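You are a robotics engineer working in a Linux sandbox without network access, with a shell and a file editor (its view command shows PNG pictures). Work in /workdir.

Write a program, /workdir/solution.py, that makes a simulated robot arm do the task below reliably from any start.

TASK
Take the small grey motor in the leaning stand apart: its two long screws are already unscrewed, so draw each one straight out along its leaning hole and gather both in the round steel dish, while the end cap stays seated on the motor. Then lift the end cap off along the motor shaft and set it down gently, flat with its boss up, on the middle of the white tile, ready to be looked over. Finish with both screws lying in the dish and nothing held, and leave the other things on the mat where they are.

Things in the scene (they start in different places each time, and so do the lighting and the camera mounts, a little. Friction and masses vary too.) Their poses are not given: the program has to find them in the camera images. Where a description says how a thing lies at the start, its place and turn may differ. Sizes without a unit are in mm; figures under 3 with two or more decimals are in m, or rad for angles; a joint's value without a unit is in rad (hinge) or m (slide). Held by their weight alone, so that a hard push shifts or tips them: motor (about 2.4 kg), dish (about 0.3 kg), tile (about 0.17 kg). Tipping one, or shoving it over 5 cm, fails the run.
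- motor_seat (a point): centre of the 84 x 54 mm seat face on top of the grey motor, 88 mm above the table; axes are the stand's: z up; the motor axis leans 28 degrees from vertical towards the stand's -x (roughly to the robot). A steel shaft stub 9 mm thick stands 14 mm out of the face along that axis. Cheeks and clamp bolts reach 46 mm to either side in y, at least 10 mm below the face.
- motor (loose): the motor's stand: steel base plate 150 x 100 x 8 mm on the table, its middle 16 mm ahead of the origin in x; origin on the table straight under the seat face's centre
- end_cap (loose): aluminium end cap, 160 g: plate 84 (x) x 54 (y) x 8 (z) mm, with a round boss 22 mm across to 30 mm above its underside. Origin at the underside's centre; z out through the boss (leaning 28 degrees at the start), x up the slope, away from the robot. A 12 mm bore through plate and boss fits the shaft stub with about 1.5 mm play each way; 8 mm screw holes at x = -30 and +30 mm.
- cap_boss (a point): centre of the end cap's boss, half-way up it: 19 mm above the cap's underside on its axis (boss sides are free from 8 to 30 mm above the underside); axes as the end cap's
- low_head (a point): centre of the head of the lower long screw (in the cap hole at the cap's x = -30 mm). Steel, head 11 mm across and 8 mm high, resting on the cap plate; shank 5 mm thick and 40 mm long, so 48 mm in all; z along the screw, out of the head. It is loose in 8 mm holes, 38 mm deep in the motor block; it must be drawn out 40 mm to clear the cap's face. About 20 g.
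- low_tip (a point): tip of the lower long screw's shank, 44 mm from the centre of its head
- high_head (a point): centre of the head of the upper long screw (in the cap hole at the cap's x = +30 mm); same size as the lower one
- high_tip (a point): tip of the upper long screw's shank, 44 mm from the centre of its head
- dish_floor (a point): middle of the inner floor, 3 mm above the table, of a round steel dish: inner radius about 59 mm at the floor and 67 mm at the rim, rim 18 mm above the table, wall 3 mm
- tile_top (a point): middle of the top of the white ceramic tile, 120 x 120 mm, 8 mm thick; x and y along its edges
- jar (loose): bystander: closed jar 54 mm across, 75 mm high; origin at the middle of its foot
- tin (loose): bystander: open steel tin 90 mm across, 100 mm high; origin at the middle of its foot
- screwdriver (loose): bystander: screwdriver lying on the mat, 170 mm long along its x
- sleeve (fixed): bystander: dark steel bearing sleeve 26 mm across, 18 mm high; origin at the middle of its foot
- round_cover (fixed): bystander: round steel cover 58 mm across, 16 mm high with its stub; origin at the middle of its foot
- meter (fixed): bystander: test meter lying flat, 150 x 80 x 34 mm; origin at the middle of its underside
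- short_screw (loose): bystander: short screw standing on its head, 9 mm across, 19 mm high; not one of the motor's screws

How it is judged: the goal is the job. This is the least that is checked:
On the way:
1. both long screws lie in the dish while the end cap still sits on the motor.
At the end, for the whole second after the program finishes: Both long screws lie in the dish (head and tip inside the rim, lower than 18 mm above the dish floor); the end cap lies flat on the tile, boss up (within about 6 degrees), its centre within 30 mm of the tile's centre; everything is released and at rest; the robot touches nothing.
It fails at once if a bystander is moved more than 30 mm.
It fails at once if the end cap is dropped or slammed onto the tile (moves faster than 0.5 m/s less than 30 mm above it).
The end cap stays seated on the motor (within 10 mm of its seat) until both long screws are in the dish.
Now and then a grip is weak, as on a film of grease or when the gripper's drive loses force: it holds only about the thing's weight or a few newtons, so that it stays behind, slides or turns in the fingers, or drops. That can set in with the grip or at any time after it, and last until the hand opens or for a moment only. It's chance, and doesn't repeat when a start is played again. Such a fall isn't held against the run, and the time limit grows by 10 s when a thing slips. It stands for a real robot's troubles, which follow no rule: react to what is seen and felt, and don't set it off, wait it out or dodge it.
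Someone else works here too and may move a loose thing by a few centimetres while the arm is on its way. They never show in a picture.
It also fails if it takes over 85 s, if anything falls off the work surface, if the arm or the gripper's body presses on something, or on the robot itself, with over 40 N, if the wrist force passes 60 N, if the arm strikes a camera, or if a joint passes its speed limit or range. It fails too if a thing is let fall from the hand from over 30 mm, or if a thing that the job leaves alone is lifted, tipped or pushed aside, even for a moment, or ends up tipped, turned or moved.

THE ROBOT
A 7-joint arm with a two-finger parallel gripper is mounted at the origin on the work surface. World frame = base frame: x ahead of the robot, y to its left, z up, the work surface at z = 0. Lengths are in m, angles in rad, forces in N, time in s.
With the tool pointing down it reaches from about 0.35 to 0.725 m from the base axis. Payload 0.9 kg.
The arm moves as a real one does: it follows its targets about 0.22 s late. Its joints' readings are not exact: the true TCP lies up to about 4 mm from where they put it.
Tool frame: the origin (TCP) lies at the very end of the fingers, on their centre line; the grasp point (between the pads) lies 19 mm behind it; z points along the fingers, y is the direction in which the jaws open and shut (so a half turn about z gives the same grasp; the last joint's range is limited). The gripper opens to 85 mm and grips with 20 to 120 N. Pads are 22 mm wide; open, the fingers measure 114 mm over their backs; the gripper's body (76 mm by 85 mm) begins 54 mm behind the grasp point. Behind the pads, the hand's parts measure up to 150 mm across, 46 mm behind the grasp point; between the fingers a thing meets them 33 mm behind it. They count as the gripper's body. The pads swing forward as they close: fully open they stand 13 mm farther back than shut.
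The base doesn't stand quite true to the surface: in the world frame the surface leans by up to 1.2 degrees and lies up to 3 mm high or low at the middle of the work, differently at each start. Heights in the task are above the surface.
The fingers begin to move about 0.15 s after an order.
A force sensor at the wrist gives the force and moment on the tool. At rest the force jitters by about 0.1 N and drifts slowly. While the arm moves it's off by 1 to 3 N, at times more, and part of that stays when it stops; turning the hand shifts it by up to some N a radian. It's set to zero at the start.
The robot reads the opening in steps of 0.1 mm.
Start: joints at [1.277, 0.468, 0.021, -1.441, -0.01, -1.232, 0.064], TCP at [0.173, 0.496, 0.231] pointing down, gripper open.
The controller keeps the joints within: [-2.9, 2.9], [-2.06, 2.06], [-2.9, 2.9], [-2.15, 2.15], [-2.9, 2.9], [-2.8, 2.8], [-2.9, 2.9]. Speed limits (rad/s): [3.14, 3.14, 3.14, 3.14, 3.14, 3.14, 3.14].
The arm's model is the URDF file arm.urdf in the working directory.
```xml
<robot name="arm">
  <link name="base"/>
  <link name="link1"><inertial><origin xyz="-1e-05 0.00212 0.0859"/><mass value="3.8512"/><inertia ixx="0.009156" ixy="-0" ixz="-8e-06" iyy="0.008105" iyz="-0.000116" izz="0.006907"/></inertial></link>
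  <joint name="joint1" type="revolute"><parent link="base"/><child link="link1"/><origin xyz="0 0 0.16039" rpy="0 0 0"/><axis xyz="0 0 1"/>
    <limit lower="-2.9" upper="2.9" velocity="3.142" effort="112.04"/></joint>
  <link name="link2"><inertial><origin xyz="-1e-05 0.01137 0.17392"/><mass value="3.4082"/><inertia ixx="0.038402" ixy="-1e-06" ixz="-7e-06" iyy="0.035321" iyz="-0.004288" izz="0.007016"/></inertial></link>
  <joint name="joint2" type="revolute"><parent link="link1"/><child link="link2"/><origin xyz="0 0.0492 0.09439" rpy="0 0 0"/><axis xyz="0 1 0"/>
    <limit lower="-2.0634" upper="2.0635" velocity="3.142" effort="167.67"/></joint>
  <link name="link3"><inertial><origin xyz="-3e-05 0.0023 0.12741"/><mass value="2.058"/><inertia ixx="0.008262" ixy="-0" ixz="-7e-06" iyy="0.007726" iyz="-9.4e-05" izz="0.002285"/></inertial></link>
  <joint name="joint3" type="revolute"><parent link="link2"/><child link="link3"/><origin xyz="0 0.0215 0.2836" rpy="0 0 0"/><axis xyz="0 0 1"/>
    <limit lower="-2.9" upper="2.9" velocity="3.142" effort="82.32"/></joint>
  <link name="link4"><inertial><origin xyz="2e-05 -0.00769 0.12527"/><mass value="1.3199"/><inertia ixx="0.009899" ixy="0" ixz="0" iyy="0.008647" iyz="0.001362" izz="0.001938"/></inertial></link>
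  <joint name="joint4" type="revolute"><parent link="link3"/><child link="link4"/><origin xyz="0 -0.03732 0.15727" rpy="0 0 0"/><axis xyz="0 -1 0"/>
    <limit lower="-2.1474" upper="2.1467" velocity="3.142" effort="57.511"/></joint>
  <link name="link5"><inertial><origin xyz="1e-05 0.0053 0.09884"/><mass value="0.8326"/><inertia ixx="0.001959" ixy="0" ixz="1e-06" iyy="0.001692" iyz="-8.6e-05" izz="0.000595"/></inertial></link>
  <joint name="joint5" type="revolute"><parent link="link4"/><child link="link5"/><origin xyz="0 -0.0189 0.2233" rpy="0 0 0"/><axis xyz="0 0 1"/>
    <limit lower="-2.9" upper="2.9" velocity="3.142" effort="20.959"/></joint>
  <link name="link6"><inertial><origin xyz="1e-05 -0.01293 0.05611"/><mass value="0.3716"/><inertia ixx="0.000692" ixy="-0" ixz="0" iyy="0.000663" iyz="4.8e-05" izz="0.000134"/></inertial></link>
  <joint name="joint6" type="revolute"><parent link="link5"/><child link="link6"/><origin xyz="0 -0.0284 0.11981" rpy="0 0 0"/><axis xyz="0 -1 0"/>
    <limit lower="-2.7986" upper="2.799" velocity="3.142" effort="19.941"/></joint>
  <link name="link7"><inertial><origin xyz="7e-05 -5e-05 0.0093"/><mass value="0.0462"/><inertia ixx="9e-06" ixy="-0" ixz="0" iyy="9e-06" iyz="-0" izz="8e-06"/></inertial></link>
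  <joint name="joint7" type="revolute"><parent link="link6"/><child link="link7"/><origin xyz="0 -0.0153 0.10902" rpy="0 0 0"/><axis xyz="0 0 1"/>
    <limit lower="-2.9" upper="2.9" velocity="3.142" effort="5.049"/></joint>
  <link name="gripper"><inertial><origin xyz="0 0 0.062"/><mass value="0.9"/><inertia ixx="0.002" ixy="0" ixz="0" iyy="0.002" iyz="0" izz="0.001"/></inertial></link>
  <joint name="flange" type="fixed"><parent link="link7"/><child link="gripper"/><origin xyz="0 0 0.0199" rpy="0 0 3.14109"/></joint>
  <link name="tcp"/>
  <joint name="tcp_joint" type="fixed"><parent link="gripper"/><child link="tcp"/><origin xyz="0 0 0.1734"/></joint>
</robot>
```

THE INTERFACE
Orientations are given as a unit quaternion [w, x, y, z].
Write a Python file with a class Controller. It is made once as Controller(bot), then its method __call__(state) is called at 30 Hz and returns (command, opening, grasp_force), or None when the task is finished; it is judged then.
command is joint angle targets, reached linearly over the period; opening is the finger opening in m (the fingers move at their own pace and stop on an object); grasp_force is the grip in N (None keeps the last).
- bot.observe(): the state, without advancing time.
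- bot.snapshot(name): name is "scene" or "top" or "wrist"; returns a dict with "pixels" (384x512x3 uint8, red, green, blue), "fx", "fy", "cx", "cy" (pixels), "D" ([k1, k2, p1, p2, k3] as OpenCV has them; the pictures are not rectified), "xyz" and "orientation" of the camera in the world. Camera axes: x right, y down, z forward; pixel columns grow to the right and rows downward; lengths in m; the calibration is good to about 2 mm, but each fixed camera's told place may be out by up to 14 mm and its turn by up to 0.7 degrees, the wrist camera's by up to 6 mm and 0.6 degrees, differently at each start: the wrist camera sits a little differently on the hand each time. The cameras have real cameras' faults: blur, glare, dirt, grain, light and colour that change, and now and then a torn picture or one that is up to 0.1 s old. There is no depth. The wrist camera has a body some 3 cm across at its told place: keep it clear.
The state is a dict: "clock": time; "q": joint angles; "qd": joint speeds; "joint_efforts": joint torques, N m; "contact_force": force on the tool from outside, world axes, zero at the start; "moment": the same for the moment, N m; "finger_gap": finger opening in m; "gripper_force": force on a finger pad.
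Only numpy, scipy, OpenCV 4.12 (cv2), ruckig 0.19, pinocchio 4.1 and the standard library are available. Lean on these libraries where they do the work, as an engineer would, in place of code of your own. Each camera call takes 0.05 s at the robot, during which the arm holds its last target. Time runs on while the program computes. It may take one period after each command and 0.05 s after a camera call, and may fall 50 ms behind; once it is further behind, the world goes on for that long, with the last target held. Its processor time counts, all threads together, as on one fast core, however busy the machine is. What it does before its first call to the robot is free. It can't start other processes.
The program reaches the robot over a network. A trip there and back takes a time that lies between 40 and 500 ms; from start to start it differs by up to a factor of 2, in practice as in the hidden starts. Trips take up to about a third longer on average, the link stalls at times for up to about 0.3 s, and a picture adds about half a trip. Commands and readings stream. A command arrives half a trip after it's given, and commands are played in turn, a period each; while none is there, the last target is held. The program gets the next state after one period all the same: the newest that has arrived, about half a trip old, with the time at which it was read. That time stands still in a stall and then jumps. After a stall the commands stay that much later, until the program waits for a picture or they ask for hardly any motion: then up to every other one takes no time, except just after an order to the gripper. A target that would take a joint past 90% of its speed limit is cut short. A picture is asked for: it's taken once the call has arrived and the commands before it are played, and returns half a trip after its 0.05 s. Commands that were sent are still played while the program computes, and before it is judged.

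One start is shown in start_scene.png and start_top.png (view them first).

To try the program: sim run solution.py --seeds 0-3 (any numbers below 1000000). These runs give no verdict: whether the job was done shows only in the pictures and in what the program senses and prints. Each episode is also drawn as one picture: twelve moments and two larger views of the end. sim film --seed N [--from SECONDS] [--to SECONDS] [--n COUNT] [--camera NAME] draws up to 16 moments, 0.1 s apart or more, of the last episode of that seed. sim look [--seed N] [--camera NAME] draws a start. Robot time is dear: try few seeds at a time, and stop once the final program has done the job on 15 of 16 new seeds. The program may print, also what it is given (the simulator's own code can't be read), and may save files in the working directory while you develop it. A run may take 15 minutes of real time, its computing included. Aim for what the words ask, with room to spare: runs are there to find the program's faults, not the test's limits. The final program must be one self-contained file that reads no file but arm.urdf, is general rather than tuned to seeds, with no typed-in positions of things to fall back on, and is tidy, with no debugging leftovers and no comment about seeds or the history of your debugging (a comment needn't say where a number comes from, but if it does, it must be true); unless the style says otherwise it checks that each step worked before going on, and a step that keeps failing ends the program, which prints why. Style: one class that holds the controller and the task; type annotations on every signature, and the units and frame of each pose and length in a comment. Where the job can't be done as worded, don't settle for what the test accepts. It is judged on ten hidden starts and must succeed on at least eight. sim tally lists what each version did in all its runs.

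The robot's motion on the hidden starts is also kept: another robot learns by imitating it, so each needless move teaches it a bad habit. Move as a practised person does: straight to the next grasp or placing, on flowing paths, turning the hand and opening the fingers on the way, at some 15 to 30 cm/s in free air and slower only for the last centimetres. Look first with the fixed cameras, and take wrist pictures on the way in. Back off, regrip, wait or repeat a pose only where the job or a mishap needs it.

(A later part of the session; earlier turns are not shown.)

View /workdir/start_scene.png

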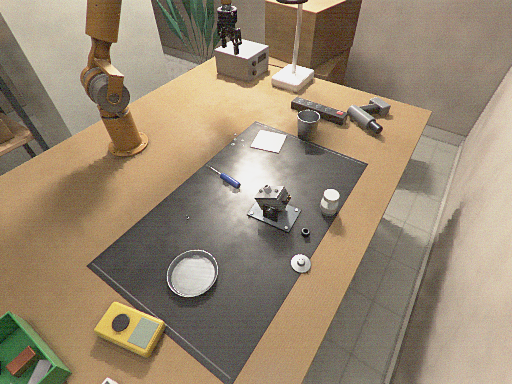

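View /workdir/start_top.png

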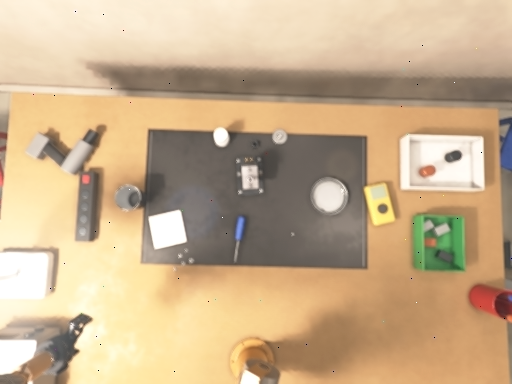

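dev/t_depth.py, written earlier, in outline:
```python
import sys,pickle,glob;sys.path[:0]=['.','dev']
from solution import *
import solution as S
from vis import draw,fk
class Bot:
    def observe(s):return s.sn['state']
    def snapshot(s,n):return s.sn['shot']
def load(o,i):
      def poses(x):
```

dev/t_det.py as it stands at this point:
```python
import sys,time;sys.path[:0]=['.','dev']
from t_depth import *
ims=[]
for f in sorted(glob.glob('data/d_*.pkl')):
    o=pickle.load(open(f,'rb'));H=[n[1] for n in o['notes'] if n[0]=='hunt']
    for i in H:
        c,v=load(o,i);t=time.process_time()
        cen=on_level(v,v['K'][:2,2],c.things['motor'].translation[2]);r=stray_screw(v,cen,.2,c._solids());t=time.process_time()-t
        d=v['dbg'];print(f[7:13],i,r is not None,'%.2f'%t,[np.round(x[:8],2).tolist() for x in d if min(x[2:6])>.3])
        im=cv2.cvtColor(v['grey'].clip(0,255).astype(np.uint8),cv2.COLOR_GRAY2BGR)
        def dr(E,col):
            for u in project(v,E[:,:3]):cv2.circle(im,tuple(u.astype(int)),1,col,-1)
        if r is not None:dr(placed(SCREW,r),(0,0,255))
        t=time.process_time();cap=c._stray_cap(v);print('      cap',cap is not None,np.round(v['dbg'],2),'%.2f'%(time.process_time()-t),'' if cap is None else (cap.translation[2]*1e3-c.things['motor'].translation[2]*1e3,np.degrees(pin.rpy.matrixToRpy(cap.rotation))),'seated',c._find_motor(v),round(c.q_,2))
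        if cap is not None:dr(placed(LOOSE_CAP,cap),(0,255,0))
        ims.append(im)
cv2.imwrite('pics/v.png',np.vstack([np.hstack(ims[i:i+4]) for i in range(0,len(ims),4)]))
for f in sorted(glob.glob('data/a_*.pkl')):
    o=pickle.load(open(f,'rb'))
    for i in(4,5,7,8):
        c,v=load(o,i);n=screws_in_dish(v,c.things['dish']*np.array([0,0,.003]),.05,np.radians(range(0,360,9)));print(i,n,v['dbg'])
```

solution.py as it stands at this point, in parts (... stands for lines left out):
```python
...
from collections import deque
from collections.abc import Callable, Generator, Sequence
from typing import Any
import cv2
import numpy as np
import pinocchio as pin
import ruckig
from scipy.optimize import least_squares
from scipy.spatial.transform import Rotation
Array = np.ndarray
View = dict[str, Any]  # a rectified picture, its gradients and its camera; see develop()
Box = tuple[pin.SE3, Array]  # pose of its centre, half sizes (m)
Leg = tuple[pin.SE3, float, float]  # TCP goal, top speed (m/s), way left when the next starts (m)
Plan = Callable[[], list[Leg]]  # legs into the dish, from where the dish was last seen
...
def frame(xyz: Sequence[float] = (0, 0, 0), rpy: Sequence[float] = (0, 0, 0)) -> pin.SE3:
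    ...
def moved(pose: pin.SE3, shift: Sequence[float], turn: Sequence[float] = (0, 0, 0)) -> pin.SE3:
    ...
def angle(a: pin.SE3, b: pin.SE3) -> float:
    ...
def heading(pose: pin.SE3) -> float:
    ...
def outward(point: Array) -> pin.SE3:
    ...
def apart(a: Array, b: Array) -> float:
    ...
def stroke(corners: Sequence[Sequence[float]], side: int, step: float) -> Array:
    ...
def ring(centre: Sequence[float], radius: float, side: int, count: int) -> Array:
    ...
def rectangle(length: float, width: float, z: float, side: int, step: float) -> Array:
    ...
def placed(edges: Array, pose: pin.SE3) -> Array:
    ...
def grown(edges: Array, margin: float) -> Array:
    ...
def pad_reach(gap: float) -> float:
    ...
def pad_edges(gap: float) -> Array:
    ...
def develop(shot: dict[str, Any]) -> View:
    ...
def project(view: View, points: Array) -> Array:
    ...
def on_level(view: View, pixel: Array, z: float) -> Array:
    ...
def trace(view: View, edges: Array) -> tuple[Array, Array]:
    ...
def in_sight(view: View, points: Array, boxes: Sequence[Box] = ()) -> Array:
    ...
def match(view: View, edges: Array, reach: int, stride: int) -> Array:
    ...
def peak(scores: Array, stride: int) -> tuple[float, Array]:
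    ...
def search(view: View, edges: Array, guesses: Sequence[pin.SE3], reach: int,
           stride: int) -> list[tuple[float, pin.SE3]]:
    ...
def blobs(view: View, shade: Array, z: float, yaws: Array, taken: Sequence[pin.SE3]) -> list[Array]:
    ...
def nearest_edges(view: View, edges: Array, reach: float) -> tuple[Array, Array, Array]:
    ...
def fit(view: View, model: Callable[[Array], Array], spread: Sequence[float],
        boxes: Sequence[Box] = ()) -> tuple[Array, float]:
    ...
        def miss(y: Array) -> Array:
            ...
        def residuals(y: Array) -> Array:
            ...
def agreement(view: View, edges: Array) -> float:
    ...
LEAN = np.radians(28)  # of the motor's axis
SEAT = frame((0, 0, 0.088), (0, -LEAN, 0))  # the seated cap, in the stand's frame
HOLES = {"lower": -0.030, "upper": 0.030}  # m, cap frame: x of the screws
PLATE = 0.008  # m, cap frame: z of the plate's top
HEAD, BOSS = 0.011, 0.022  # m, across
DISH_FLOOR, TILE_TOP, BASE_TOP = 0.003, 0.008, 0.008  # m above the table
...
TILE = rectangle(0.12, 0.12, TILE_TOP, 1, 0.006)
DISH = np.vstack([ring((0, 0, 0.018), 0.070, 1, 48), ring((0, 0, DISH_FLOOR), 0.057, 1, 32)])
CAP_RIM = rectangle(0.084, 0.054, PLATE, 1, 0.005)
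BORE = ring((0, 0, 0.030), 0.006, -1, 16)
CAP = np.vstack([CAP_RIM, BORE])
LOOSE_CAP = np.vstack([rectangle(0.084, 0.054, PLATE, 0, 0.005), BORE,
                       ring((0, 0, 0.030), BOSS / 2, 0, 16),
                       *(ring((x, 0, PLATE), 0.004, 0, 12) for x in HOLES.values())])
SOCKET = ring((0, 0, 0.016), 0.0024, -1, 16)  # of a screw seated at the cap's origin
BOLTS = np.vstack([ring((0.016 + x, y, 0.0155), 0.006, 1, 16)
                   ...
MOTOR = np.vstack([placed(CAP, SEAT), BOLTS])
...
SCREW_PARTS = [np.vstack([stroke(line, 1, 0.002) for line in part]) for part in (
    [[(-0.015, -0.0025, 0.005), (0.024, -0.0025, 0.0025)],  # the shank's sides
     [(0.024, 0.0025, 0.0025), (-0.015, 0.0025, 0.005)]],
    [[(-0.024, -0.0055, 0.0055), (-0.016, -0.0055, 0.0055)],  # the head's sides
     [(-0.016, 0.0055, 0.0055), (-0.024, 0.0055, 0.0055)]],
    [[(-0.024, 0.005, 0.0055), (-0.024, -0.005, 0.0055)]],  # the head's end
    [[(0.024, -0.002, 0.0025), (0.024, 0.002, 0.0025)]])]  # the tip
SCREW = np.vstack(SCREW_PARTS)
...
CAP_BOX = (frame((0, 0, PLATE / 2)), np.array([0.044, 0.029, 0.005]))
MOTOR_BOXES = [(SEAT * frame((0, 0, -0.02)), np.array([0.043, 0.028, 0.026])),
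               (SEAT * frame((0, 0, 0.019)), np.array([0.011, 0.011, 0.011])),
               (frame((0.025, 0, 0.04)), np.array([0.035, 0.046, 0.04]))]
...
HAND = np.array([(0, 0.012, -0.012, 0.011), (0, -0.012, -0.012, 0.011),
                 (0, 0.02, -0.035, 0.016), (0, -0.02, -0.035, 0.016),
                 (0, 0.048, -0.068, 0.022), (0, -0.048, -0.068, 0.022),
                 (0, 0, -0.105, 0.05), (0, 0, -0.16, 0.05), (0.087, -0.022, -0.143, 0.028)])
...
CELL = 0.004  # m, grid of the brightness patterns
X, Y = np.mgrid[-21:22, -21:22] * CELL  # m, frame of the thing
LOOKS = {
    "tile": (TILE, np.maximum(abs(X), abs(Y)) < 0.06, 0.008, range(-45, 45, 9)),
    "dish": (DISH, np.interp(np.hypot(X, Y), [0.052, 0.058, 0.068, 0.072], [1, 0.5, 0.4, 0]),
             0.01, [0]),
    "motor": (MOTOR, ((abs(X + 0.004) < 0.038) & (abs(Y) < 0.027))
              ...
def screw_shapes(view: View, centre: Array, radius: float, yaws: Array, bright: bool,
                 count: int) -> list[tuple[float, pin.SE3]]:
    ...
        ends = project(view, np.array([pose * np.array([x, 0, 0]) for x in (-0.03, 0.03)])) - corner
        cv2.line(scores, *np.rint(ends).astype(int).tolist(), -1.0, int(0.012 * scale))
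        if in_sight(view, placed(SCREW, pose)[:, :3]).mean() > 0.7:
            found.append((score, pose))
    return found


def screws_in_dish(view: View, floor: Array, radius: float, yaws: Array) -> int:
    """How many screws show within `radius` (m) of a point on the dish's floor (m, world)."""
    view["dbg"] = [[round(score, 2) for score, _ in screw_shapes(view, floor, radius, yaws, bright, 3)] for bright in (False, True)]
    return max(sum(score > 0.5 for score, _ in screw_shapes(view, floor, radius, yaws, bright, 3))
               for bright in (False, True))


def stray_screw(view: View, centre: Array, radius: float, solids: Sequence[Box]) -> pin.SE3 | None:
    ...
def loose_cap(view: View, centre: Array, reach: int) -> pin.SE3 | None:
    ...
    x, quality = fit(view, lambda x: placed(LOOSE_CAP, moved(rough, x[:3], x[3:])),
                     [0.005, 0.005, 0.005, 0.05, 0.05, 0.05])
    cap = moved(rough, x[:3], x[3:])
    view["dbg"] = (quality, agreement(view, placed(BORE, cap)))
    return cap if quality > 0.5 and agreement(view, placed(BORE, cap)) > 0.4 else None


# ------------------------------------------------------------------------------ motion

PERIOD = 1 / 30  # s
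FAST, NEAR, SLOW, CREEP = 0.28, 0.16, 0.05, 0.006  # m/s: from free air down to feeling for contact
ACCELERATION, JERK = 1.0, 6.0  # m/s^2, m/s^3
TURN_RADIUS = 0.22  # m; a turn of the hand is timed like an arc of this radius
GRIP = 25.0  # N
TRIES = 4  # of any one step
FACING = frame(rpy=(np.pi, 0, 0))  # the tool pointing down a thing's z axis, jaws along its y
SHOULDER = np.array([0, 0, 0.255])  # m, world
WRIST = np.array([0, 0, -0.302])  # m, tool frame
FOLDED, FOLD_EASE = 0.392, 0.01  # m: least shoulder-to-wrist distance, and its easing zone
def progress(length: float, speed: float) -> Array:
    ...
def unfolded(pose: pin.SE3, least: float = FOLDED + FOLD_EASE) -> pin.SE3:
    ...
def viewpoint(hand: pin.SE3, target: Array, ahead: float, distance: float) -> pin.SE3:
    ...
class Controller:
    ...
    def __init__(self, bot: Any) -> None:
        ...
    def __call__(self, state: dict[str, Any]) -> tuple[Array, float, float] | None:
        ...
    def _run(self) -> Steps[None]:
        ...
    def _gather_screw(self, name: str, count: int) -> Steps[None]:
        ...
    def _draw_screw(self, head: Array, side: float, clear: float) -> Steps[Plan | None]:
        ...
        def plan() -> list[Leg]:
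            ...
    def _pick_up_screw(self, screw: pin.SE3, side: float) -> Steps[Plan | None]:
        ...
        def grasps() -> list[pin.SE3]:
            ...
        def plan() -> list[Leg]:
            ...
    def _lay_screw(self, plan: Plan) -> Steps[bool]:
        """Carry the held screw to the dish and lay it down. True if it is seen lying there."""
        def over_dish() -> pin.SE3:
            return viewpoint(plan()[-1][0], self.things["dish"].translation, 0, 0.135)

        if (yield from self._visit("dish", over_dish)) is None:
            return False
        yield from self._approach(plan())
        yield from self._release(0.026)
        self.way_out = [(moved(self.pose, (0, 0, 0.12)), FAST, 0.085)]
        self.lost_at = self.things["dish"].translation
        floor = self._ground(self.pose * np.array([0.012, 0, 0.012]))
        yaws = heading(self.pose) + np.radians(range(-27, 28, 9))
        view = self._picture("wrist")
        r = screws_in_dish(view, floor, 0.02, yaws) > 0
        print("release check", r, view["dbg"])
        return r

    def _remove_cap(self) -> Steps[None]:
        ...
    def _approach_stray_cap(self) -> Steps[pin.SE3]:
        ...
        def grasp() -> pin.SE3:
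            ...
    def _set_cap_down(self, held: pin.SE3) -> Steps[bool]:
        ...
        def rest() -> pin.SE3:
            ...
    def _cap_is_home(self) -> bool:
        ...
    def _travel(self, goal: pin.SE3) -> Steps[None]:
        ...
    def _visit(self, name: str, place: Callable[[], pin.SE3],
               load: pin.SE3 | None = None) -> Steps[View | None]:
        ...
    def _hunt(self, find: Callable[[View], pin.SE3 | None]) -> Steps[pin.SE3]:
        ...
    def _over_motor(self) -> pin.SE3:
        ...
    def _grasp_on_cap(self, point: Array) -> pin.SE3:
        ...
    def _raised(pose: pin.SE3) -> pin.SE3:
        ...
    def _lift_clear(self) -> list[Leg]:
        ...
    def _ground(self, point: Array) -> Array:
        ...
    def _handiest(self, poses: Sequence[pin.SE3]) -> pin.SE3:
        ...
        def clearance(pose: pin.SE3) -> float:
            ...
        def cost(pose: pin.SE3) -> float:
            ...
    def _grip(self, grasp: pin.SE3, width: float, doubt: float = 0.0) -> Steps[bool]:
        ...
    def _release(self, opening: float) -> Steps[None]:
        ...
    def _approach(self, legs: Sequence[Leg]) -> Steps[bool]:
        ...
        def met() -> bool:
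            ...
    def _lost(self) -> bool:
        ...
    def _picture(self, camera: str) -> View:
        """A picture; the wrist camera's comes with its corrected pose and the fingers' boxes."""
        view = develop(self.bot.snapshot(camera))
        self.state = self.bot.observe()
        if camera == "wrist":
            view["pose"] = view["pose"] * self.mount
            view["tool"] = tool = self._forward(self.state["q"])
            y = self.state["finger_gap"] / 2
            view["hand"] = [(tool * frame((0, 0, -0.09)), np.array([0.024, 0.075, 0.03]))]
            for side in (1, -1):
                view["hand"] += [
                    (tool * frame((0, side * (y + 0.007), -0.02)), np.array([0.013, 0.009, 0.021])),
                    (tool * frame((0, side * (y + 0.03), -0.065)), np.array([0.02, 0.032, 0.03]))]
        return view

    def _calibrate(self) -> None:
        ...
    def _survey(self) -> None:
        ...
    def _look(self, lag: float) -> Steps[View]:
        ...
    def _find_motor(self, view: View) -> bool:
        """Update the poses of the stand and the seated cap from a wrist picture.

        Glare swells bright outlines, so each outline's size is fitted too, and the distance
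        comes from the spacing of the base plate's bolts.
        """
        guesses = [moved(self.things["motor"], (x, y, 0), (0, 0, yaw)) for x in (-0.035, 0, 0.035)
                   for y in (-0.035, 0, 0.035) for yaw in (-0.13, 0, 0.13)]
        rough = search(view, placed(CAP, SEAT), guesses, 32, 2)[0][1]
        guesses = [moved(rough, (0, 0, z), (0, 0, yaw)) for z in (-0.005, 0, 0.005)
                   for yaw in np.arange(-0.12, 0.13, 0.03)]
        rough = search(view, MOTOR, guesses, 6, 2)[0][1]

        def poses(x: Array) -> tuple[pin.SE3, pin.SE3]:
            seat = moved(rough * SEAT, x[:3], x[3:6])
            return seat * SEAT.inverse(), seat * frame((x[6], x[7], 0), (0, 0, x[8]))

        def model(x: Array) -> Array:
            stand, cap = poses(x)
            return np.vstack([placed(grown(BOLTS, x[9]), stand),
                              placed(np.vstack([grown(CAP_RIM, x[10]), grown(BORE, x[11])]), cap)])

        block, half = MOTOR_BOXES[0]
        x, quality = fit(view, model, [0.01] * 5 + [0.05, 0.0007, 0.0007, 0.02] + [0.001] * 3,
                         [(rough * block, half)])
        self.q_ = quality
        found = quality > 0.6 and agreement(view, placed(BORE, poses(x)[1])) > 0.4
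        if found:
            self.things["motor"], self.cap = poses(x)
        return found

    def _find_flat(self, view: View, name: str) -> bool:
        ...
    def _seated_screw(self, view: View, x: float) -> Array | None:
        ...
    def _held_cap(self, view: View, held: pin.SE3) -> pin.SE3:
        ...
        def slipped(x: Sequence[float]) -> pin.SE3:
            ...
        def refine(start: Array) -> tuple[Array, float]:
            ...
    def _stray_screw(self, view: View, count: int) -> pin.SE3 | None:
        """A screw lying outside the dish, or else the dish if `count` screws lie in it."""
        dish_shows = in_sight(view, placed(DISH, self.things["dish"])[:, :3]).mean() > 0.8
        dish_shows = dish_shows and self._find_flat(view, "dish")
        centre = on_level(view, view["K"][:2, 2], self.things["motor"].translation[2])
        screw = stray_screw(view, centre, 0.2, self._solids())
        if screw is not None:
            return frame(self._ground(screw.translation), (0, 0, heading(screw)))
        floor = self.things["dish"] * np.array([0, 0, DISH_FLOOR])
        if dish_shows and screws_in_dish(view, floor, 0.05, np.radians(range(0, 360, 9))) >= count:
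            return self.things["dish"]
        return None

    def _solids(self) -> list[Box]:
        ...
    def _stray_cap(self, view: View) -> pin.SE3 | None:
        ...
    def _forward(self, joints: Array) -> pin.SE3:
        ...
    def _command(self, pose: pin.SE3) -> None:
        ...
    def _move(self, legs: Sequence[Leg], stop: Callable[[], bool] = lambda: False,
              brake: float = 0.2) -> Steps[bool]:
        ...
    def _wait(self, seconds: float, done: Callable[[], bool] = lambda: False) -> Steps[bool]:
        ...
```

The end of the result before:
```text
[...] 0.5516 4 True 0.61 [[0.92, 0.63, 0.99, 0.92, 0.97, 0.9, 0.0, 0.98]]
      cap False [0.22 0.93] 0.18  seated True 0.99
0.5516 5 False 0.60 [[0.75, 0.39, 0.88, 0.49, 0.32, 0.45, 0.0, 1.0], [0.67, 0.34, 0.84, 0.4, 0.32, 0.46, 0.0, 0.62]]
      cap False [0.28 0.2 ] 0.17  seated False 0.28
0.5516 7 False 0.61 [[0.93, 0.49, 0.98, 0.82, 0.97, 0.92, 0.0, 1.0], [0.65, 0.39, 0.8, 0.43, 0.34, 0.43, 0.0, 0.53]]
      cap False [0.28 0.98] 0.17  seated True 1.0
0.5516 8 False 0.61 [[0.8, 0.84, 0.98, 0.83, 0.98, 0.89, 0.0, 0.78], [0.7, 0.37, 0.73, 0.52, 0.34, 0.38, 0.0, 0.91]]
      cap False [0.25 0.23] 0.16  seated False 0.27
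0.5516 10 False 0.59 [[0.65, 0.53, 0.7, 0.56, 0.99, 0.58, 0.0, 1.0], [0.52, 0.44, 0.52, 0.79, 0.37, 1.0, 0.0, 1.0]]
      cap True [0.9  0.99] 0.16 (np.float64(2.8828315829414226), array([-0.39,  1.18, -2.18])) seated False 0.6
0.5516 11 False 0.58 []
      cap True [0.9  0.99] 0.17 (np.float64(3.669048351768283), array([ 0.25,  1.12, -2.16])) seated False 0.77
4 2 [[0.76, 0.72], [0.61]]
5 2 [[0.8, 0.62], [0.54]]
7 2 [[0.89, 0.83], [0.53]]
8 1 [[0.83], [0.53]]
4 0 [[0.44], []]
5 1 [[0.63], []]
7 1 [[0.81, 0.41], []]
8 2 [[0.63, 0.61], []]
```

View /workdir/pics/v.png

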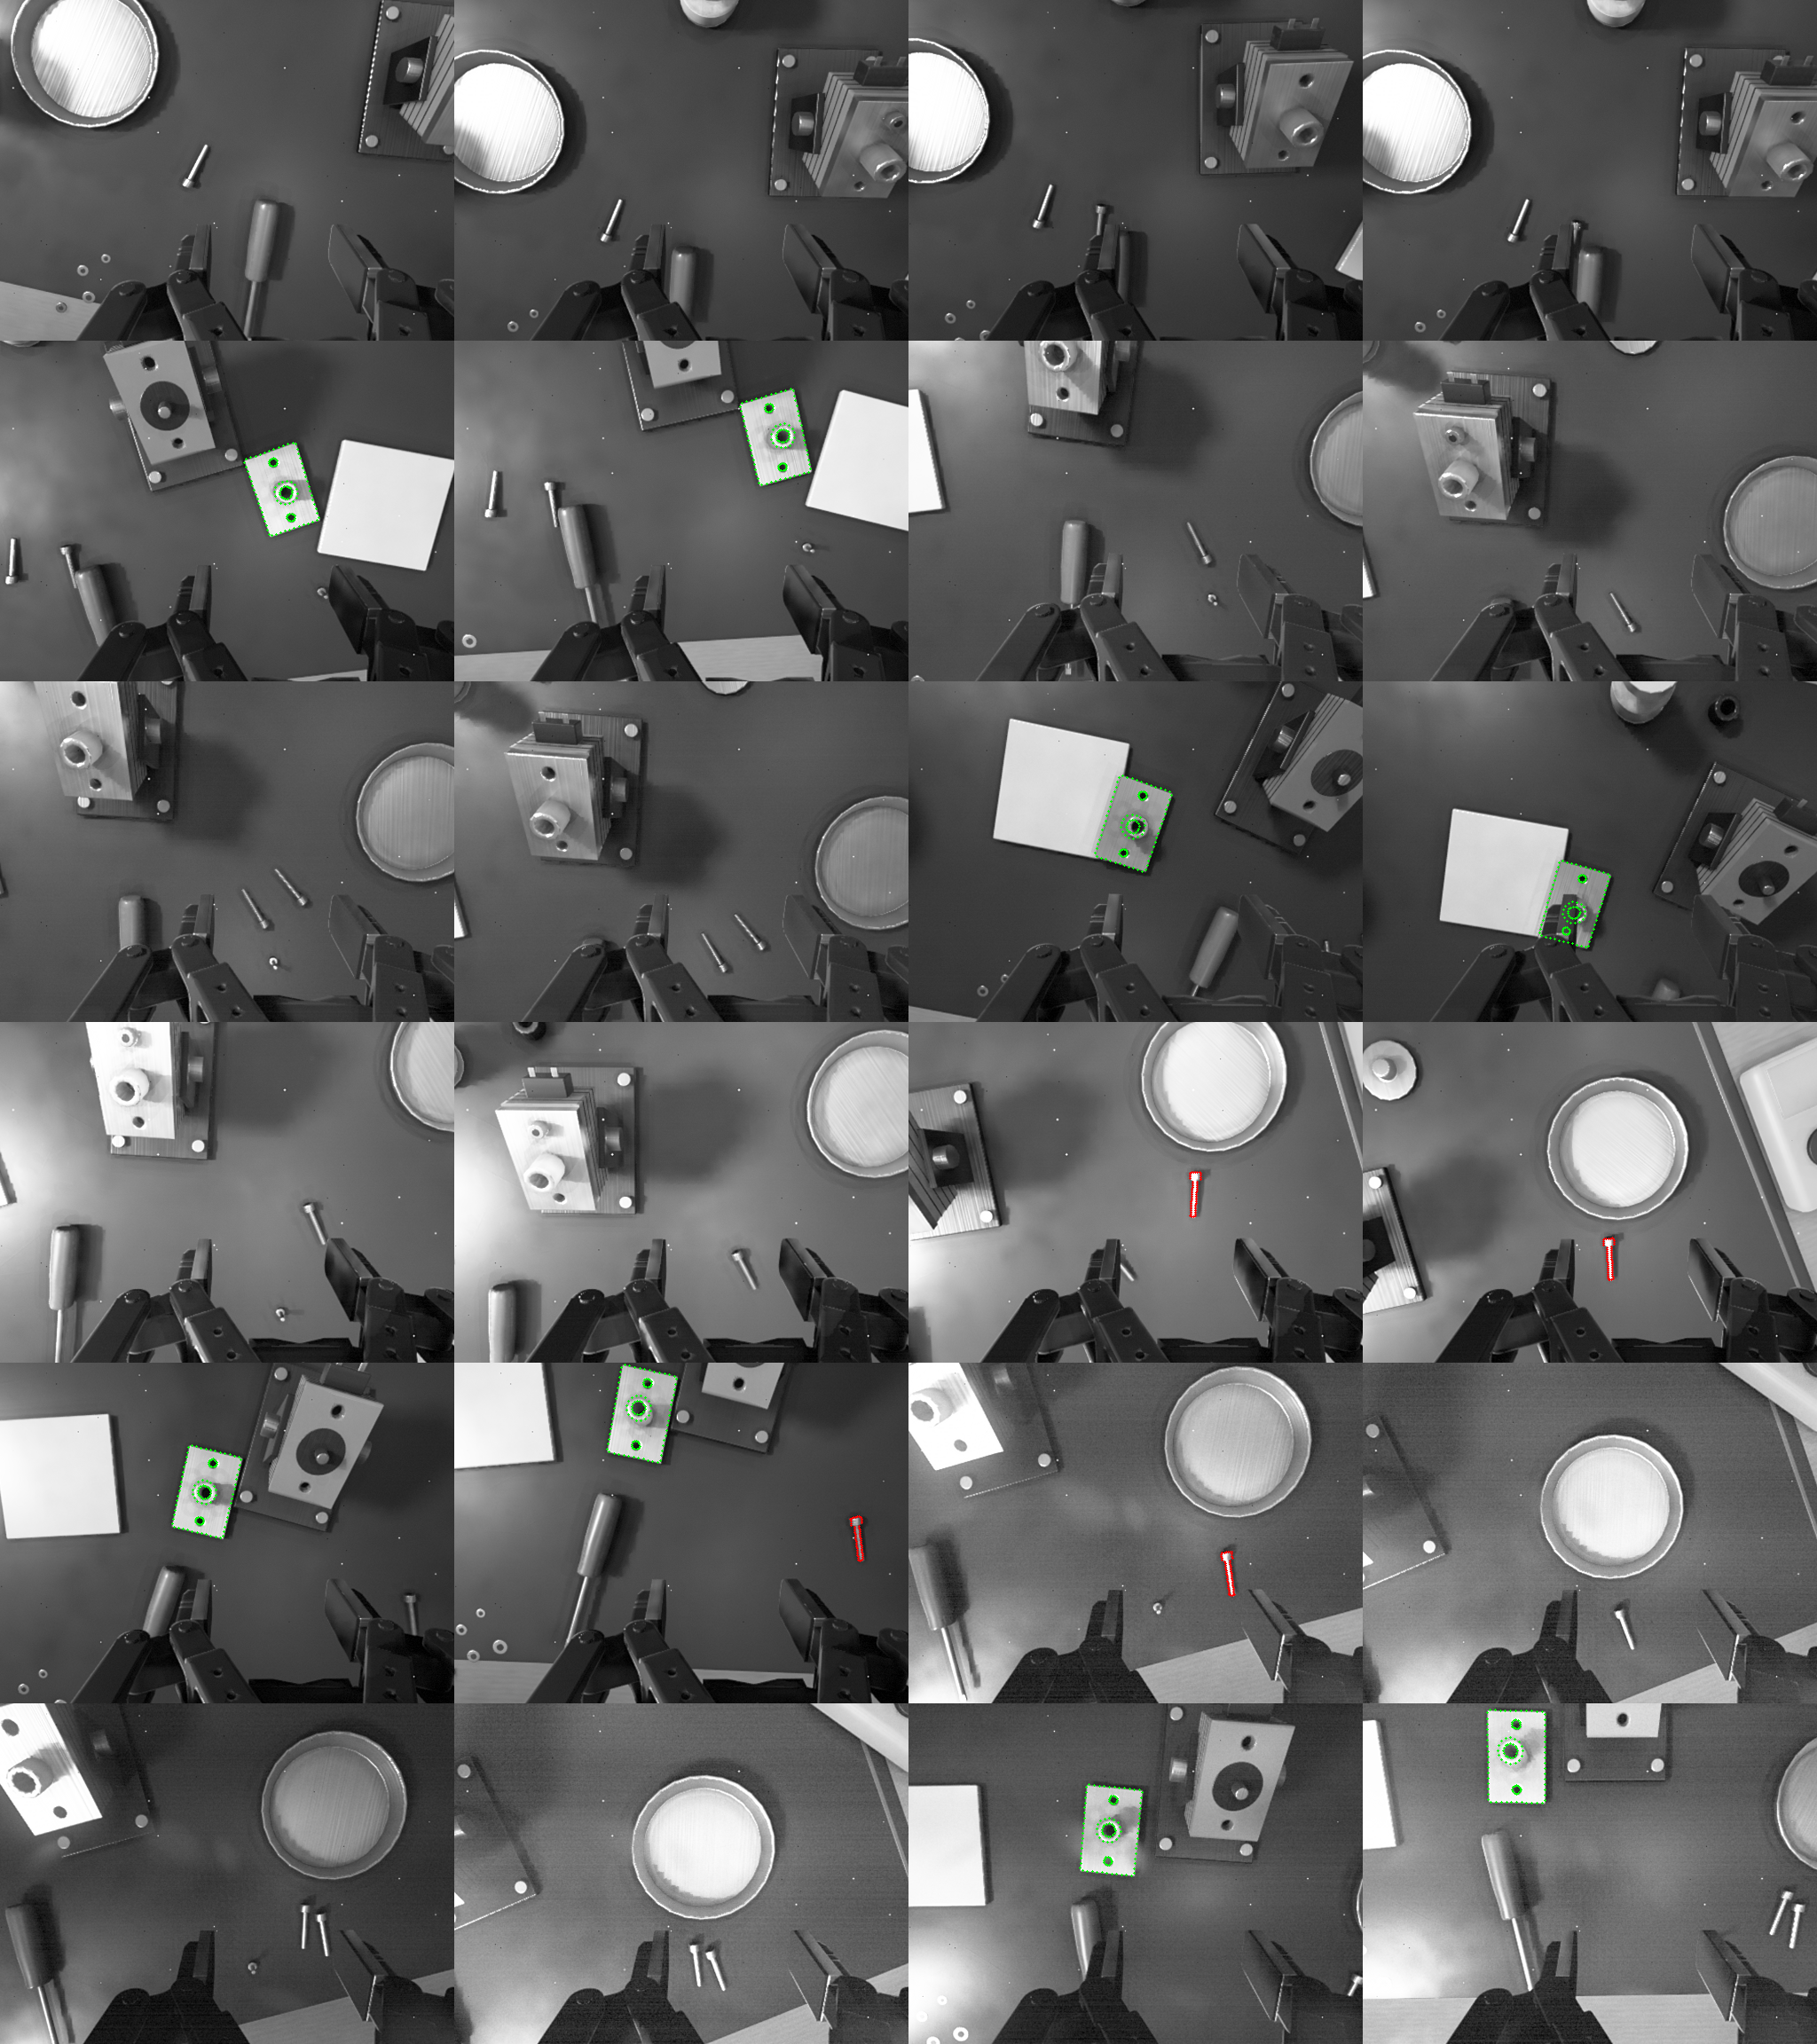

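```bash
cd /workdir; python - <<'E'
s=open('solution.py').read()
def rep(a,b,new):
    global s
    i=s.index(a);j=s.index(b,i);s=s[:i]+new+s[j:]
def sub(a,b):
    global s
    assert a in s,a
    s=s.replace(a,b)
rep('def screws_in_dish','# ------------------------------------------------------------------------------ motion','''def screws_in_dish(view: View, dish: pin.SE3, near: Array, radius: float, yaws: Array) -> int:
    """How many screws show on the dish's floor, within `radius` of `near` (m, world)."""
    counts = []
    view["dbg"] = []
    for bright in (False, True):
        shapes = screw_shapes(view, np.array([*near[:2], dish.translation[2] + DISH_FLOOR]),
                              radius, yaws, bright, 4)
        view["dbg"].append([(round(score, 2), round(1e3 * max(apart(pose * np.array([x, 0, 0]), dish.translation) for x in (-0.015, 0.015)))) for score, pose in shapes])
        counts.append(sum(score > 0.5 and all(
            apart(pose * np.array([x, 0, 0]), dish.translation) < 0.052 for x in (-0.015, 0.015))
            for score, pose in shapes))
    return max(counts)


def stray_screw(view: View, centre: Array, radius: float, solids: Sequence[Box]) -> pin.SE3 | None:
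    """Pose of a screw lying on the dark mat within `radius` of `centre` (m, world), if any.

    Each of its parts must show, and nothing blue: the screwdriver looks much the same.
    """
    best, found = 0.6, None
    for _, rough in screw_shapes(view, centre, radius, np.radians(range(0, 360, 9)), True, 10):
        x, _ = fit(view, lambda x: placed(SCREW, moved(rough, (*x[:2], 0), (0, 0, x[2]))),
                   [0.002, 0.002, 0.06])
        screw = moved(rough, (*x[:2], 0), (0, 0, x[2]))
        outline = placed(SCREW, screw)[:, :3]
        red, _, blue = cv2.remap(view["colour"], project(view, outline)[None].astype(np.float32),
                                 None, cv2.INTER_NEAREST)[0].T.astype(float)
        weakest = min(agreement(view, placed(part, screw)) for part in SCREW_PARTS)
        if (weakest > best and np.mean(blue > 1.5 * red + 15) < 0.3
                and in_sight(view, outline, solids).mean() > 0.7):
            best, found = weakest, screw
    return found


def loose_cap(view: View, centre: Array, reach: int) -> pin.SE3 | None:
    """Pose of a cap lying boss up within `reach` pixels of `centre` (m, world), if any."""
    guesses = [frame(centre, (0, 0, yaw)) for yaw in np.radians(range(0, 180, 8))]
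    rough = search(view, LOOSE_CAP, guesses, reach, 2)[0][1]
    guesses = [rough * frame((0, 0, z), (roll, pitch, yaw)) for z in (0, 0.008)
               for roll, pitch in ((0, 0), (0.15, 0), (-0.15, 0), (0, 0.12), (0, -0.12))
               for yaw in (-0.05, 0, 0.05)]
    rough = search(view, LOOSE_CAP, guesses, 8, 2)[0][1]
    x, quality = fit(view, lambda x: placed(LOOSE_CAP, moved(rough, x[:3], x[3:])),
                     [0.005, 0.005, 0.005, 0.1, 0.1, 0.05])
    view["dbg"] = quality
    return moved(rough, x[:3], x[3:]) if quality > 0.6 else None


''')
sub('(tool * frame((0, 0, -0.09)), np.array([0.024, 0.075, 0.03]))','(tool * frame((0, 0, -0.1)), np.array([0.022, 0.075, 0.027]))')
sub('''        floor = self.things["dish"] * np.array([0, 0, DISH_FLOOR])
        if dish_shows and screws_in_dish(view, floor, 0.05, np.radians(range(0, 360, 9))) >= count:
            return self.things["dish"]
        return None''','''        dish, yaws = self.things["dish"], np.radians(range(0, 360, 9))
        if (dish_shows and apart(self.lost_at, dish.translation) < 0.13
                and screws_in_dish(view, dish, dish.translation, 0.048, yaws) >= count):
            return dish
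        return None''')
sub('''        floor = self._ground(self.pose * np.array([0.012, 0, 0.012]))
''','''        below = self.pose * np.array([0.012, 0, 0.012])
''')
sub('screws_in_dish(view, floor, 0.02, yaws)','screws_in_dish(view, self.things["dish"], below, 0.02, yaws)')
sub('''        found = quality > 0.6 and agreement(view, placed(BORE, poses(x)[1])) > 0.4''','''        self.b_ = [float(match(view, placed(e, poses(x)[1]), r, 1).max()) for e, r in ((BORE, 0), (BORE, 1), (ring((0, 0, 0), 0.019, -1, 32), 1), (ring((0, 0, 0), 0.019, -1, 32), 4))]
        found = quality > 0.6 and agreement(view, placed(BORE, poses(x)[1])) > 0.4''')
open('solution.py','w').write(s)
E
cat > dev/t_det.py <<'E'
import sys,time;sys.path[:0]=['.','dev']
from t_depth import *
for f in sorted(glob.glob('data/d_*.pkl')):
    o=pickle.load(open(f,'rb'));H=[n[1] for n in o['notes'] if n[0]=='hunt']
    for i in range(3,len(o['snaps'])):
        c,v=load(o,i);r=cap=n=None
        if i in H:
            cen=on_level(v,v['K'][:2,2],c.things['motor'].translation[2]);r=stray_screw(v,cen,.2,c._solids())
            cap=c._stray_cap(v)
            if c._find_flat(v,'dish'):n=screws_in_dish(v,c.things['dish'],c.things['dish'].translation,.048,np.radians(range(0,360,9))),v['dbg']
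        print(f[7:13],i,'screw',r is not None,'cap',None if cap is None else np.degrees(pin.rpy.matrixToRpy(cap.rotation)),'seated',c._find_motor(v),round(c.q_,2),np.array(c.b_),'dish',n)
for f in sorted(glob.glob('data/a_*.pkl')):
    o=pickle.load(open(f,'rb'))
    for i in(4,5,7,8):
        c,v=load(o,i);c._find_flat(v,'dish');n=screws_in_dish(v,c.things['dish'],c.things['dish'].translation,.048,np.radians(range(0,360,9)));print(i,n,v['dbg'])
E
OMP_NUM_THREADS=1 python dev/t_det.py
```

```text
0.5017 3 screw False cap None seated True 0.85 [ 0.98  0.99 -0.07  0.39] dish None
0.5017 4 screw True cap None seated False 0.36 [0.   0.   0.07 0.09] dish (4, [[(0.75, 55), (0.71, 61), (0.69, 53), (0.66, 58)], [(0.67, 50), (0.66, 51), (0.64, 48), (0.63, 45)]])
0.5017 5 screw True cap None seated True 0.79 [0.28 0.71 0.04 0.1 ] dish (4, [[(0.7, 54), (0.69, 54), (0.65, 57), (0.63, 55)], [(0.66, 49), (0.57, 48), (0.57, 49), (0.54, 49)]])
0.5017 6 screw False cap None seated True 0.82 [0.96 0.98 0.03 0.34] dish None
0.5017 7 screw True cap None seated True 0.8 [ 0.37  0.72 -0.07  0.12] dish (4, [[(0.68, 60), (0.63, 60), (0.54, 61), (0.52, 48)], [(0.63, 50), (0.6, 52), (0.59, 50), (0.54, 50)]])
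0.5017 8 screw True cap None seated True 0.81 [0.35 0.65 0.12 0.12] dish (4, [[(0.71, 54), (0.69, 54), (0.63, 57), (0.63, 55)], [(0.69, 49), (0.6, 47), (0.57, 50), (0.57, 49)]])
0.5017 9 screw False cap None seated True 0.88 [0.98 0.99 0.15 0.5 ] dish None
0.5017 10 screw False cap [-1.33 -1.89 12.14] seated True 0.63 [0.38 0.51 0.89 0.89] dish None
0.5017 11 screw True cap [-0.98 -0.12 11.88] seated False 0.98 [0.   0.   0.26 0.27] dish None
0.5101 3 screw False cap None seated True 0.88 [0.99 0.99 0.21 0.43] dish None
0.5107 3 screw False cap None seated True 0.93 [0.97 0.97 0.06 0.26] dish None
0.5107 4 screw True cap None seated True 1.0 [0.98 0.99 0.12 0.33] dish (1, [[(0.44, 35), (0.42, 57), (0.39, 43)], [(0.57, 45), (0.43, 27), (0.43, 51), (0.38, 61)]])
0.5107 5 screw False cap None seated True 0.85 [0.95 0.98 0.16 0.26] dish (0, [[(0.33, 55), (0.31, 55)], [(0.49, 52), (0.42, 44), (0.41, 46), (0.37, 47)]])
0.5107 6 screw False cap None seated True 0.97 [ 0.95  0.98 -0.01  0.27] dish None
0.5107 7 screw True cap None seated True 0.88 [0.98 0.98 0.34 0.49] dish (1, [[(0.46, 32), (0.45, 45), (0.41, 60), (0.4, 45)], [(0.55, 45), (0.46, 44), (0.45, 53), (0.42, 51)]])
0.5107 8 screw True cap None seated True 0.86 [0.93 0.97 0.16 0.36] dish (0, [[(0.34, 56)], [(0.44, 52), (0.42, 51), (0.37, 40), (0.37, 47)]])
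0.5107 9 screw False cap None seated True 0.92 [0.95 0.98 0.17 0.44] dish None
0.5107 10 screw False cap [ -9.57  -1.47 173.76] seated True 0.66 [0.48 0.54 0.42 0.53] dish None
0.5107 11 screw False cap [  0.16   3.15 174.23] seated False 0.46 [0.47 0.47 0.22 0.38] dish None
0.5135 3 screw False cap None seated True 0.97 [0.97 0.99 0.19 0.41] dish None
0.5135 4 screw False cap None seated True 0.95 [0.99 0.99 0.34 0.47] dish (1, [[(0.33, 55), (0.3, 25), (0.29, 39)], [(0.51, 49), (0.5, 38), (0.46, 49), (0.39, 42)]])
0.5135 5 screw True cap None seated True 0.85 [0.98 0.99 0.11 0.34] dish (1, [[(0.41, 57), (0.38, 57), (0.35, 53), (0.35, 32)], [(0.57, 48), (0.47, 51), (0.41, 50), (0.41, 46)]])
0.5135 6 screw False cap None seated True 0.99 [0.97 0.99 0.04 0.37] dish None
0.5135 7 screw True cap None seated False 0.24 [0.28 0.31 0.25 0.26] dish (0, [[(0.49, 56), (0.4, 59), (0.37, 59), (0.34, 52)], [(0.51, 52), (0.49, 51), (0.37, 50), (0.36, 48)]])
0.5135 8 screw True cap None seated False 0.0 [0.   0.   0.09 0.19] dish (1, [[(0.55, 56), (0.43, 55), (0.4, 61), (0.37, 53)], [(0.57, 51), (0.47, 51), (0.45, 54), (0.36, 51)]])
0.5135 9 screw False cap None seated True 0.97 [0.96 0.98 0.22 0.45] dish None
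0.5135 10 screw False cap [  0.99  -0.87 170.31] seated True 0.72 [0.43 0.5  0.59 0.91] dish None
0.5135 11 screw True cap [  0.02  -1.21 170.38] seated False 0.98 [0.   0.   0.21 0.21] dish None
0.5516 3 screw False cap None seated True 0.99 [0.98 0.98 0.07 0.26] dish None
0.5516 4 screw True cap None seated True 0.99 [0.98 0.98 0.18 0.18] dish (0, [[(0.35, 57), (0.34, 50), (0.33, 56), (0.29, 33)], [(0.38, 51), (0.38, 48), (0.37, 53), (0.35, 46)]])
0.5516 5 screw True cap None seated False 0.28 [-0.08  0.06  0.05  0.1 ] dish (0, [[(0.23, 40), (0.21, 61), (0.2, 53), (0.18, 56)], [(0.36, 49), (0.31, 45), (0.3, 50), (0.29, 48)]])
0.5516 6 screw False cap None seated True 0.97 [ 0.99  0.99 -0.01  0.26] dish None
0.5516 7 screw True cap None seated True 1.0 [0.98 0.98 0.23 0.27] dish (0, [[(0.41, 54), (0.36, 51), (0.35, 51), (0.3, 58)], [(0.42, 43), (0.42, 50), (0.37, 44), (0.36, 39)]])
0.5516 8 screw True cap None seated False 0.27 [-0.04  0.04  0.04  0.08] dish (0, [[(0.2, 53), (0.19, 56), (0.18, 56), (0.18, 61)], [(0.35, 49), (0.29, 49), (0.29, 45), (0.28, 53)]])
0.5516 9 screw False cap None seated True 0.99 [0.99 0.99 0.   0.25] dish None
0.5516 10 screw False cap [-0.45  1.36 -2.17] seated False 0.6 [0.2  0.23 0.42 0.81] dish None
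0.5516 11 screw False cap [ 0.3   1.1  -2.15] seated False 0.77 [0.   0.   0.01 0.02] dish (0, [[(0.38, 54), (0.2, 55), (0.2, 55)], [(0.38, 50), (0.32, 52), (0.26, 44), (0.25, 50)]])
4 0 [[], [(0.44, 43)]]
5 2 [[(0.79, 23), (0.65, 26), (0.5, 53), (0.49, 54)], []]
7 2 [[(0.91, 36), (0.84, 22)], [(0.55, 38)]]
8 2 [[(0.82, 29), (0.63, 28)], [(0.5, 20), (0.49, 30)]]
4 0 [[], [(0.45, 49)]]
5 1 [[(0.64, 21), (0.47, 56)], []]
7 1 [[(0.79, 20), (0.42, 28)], []]
8 2 [[(0.67, 29), (0.63, 28)], []]
```

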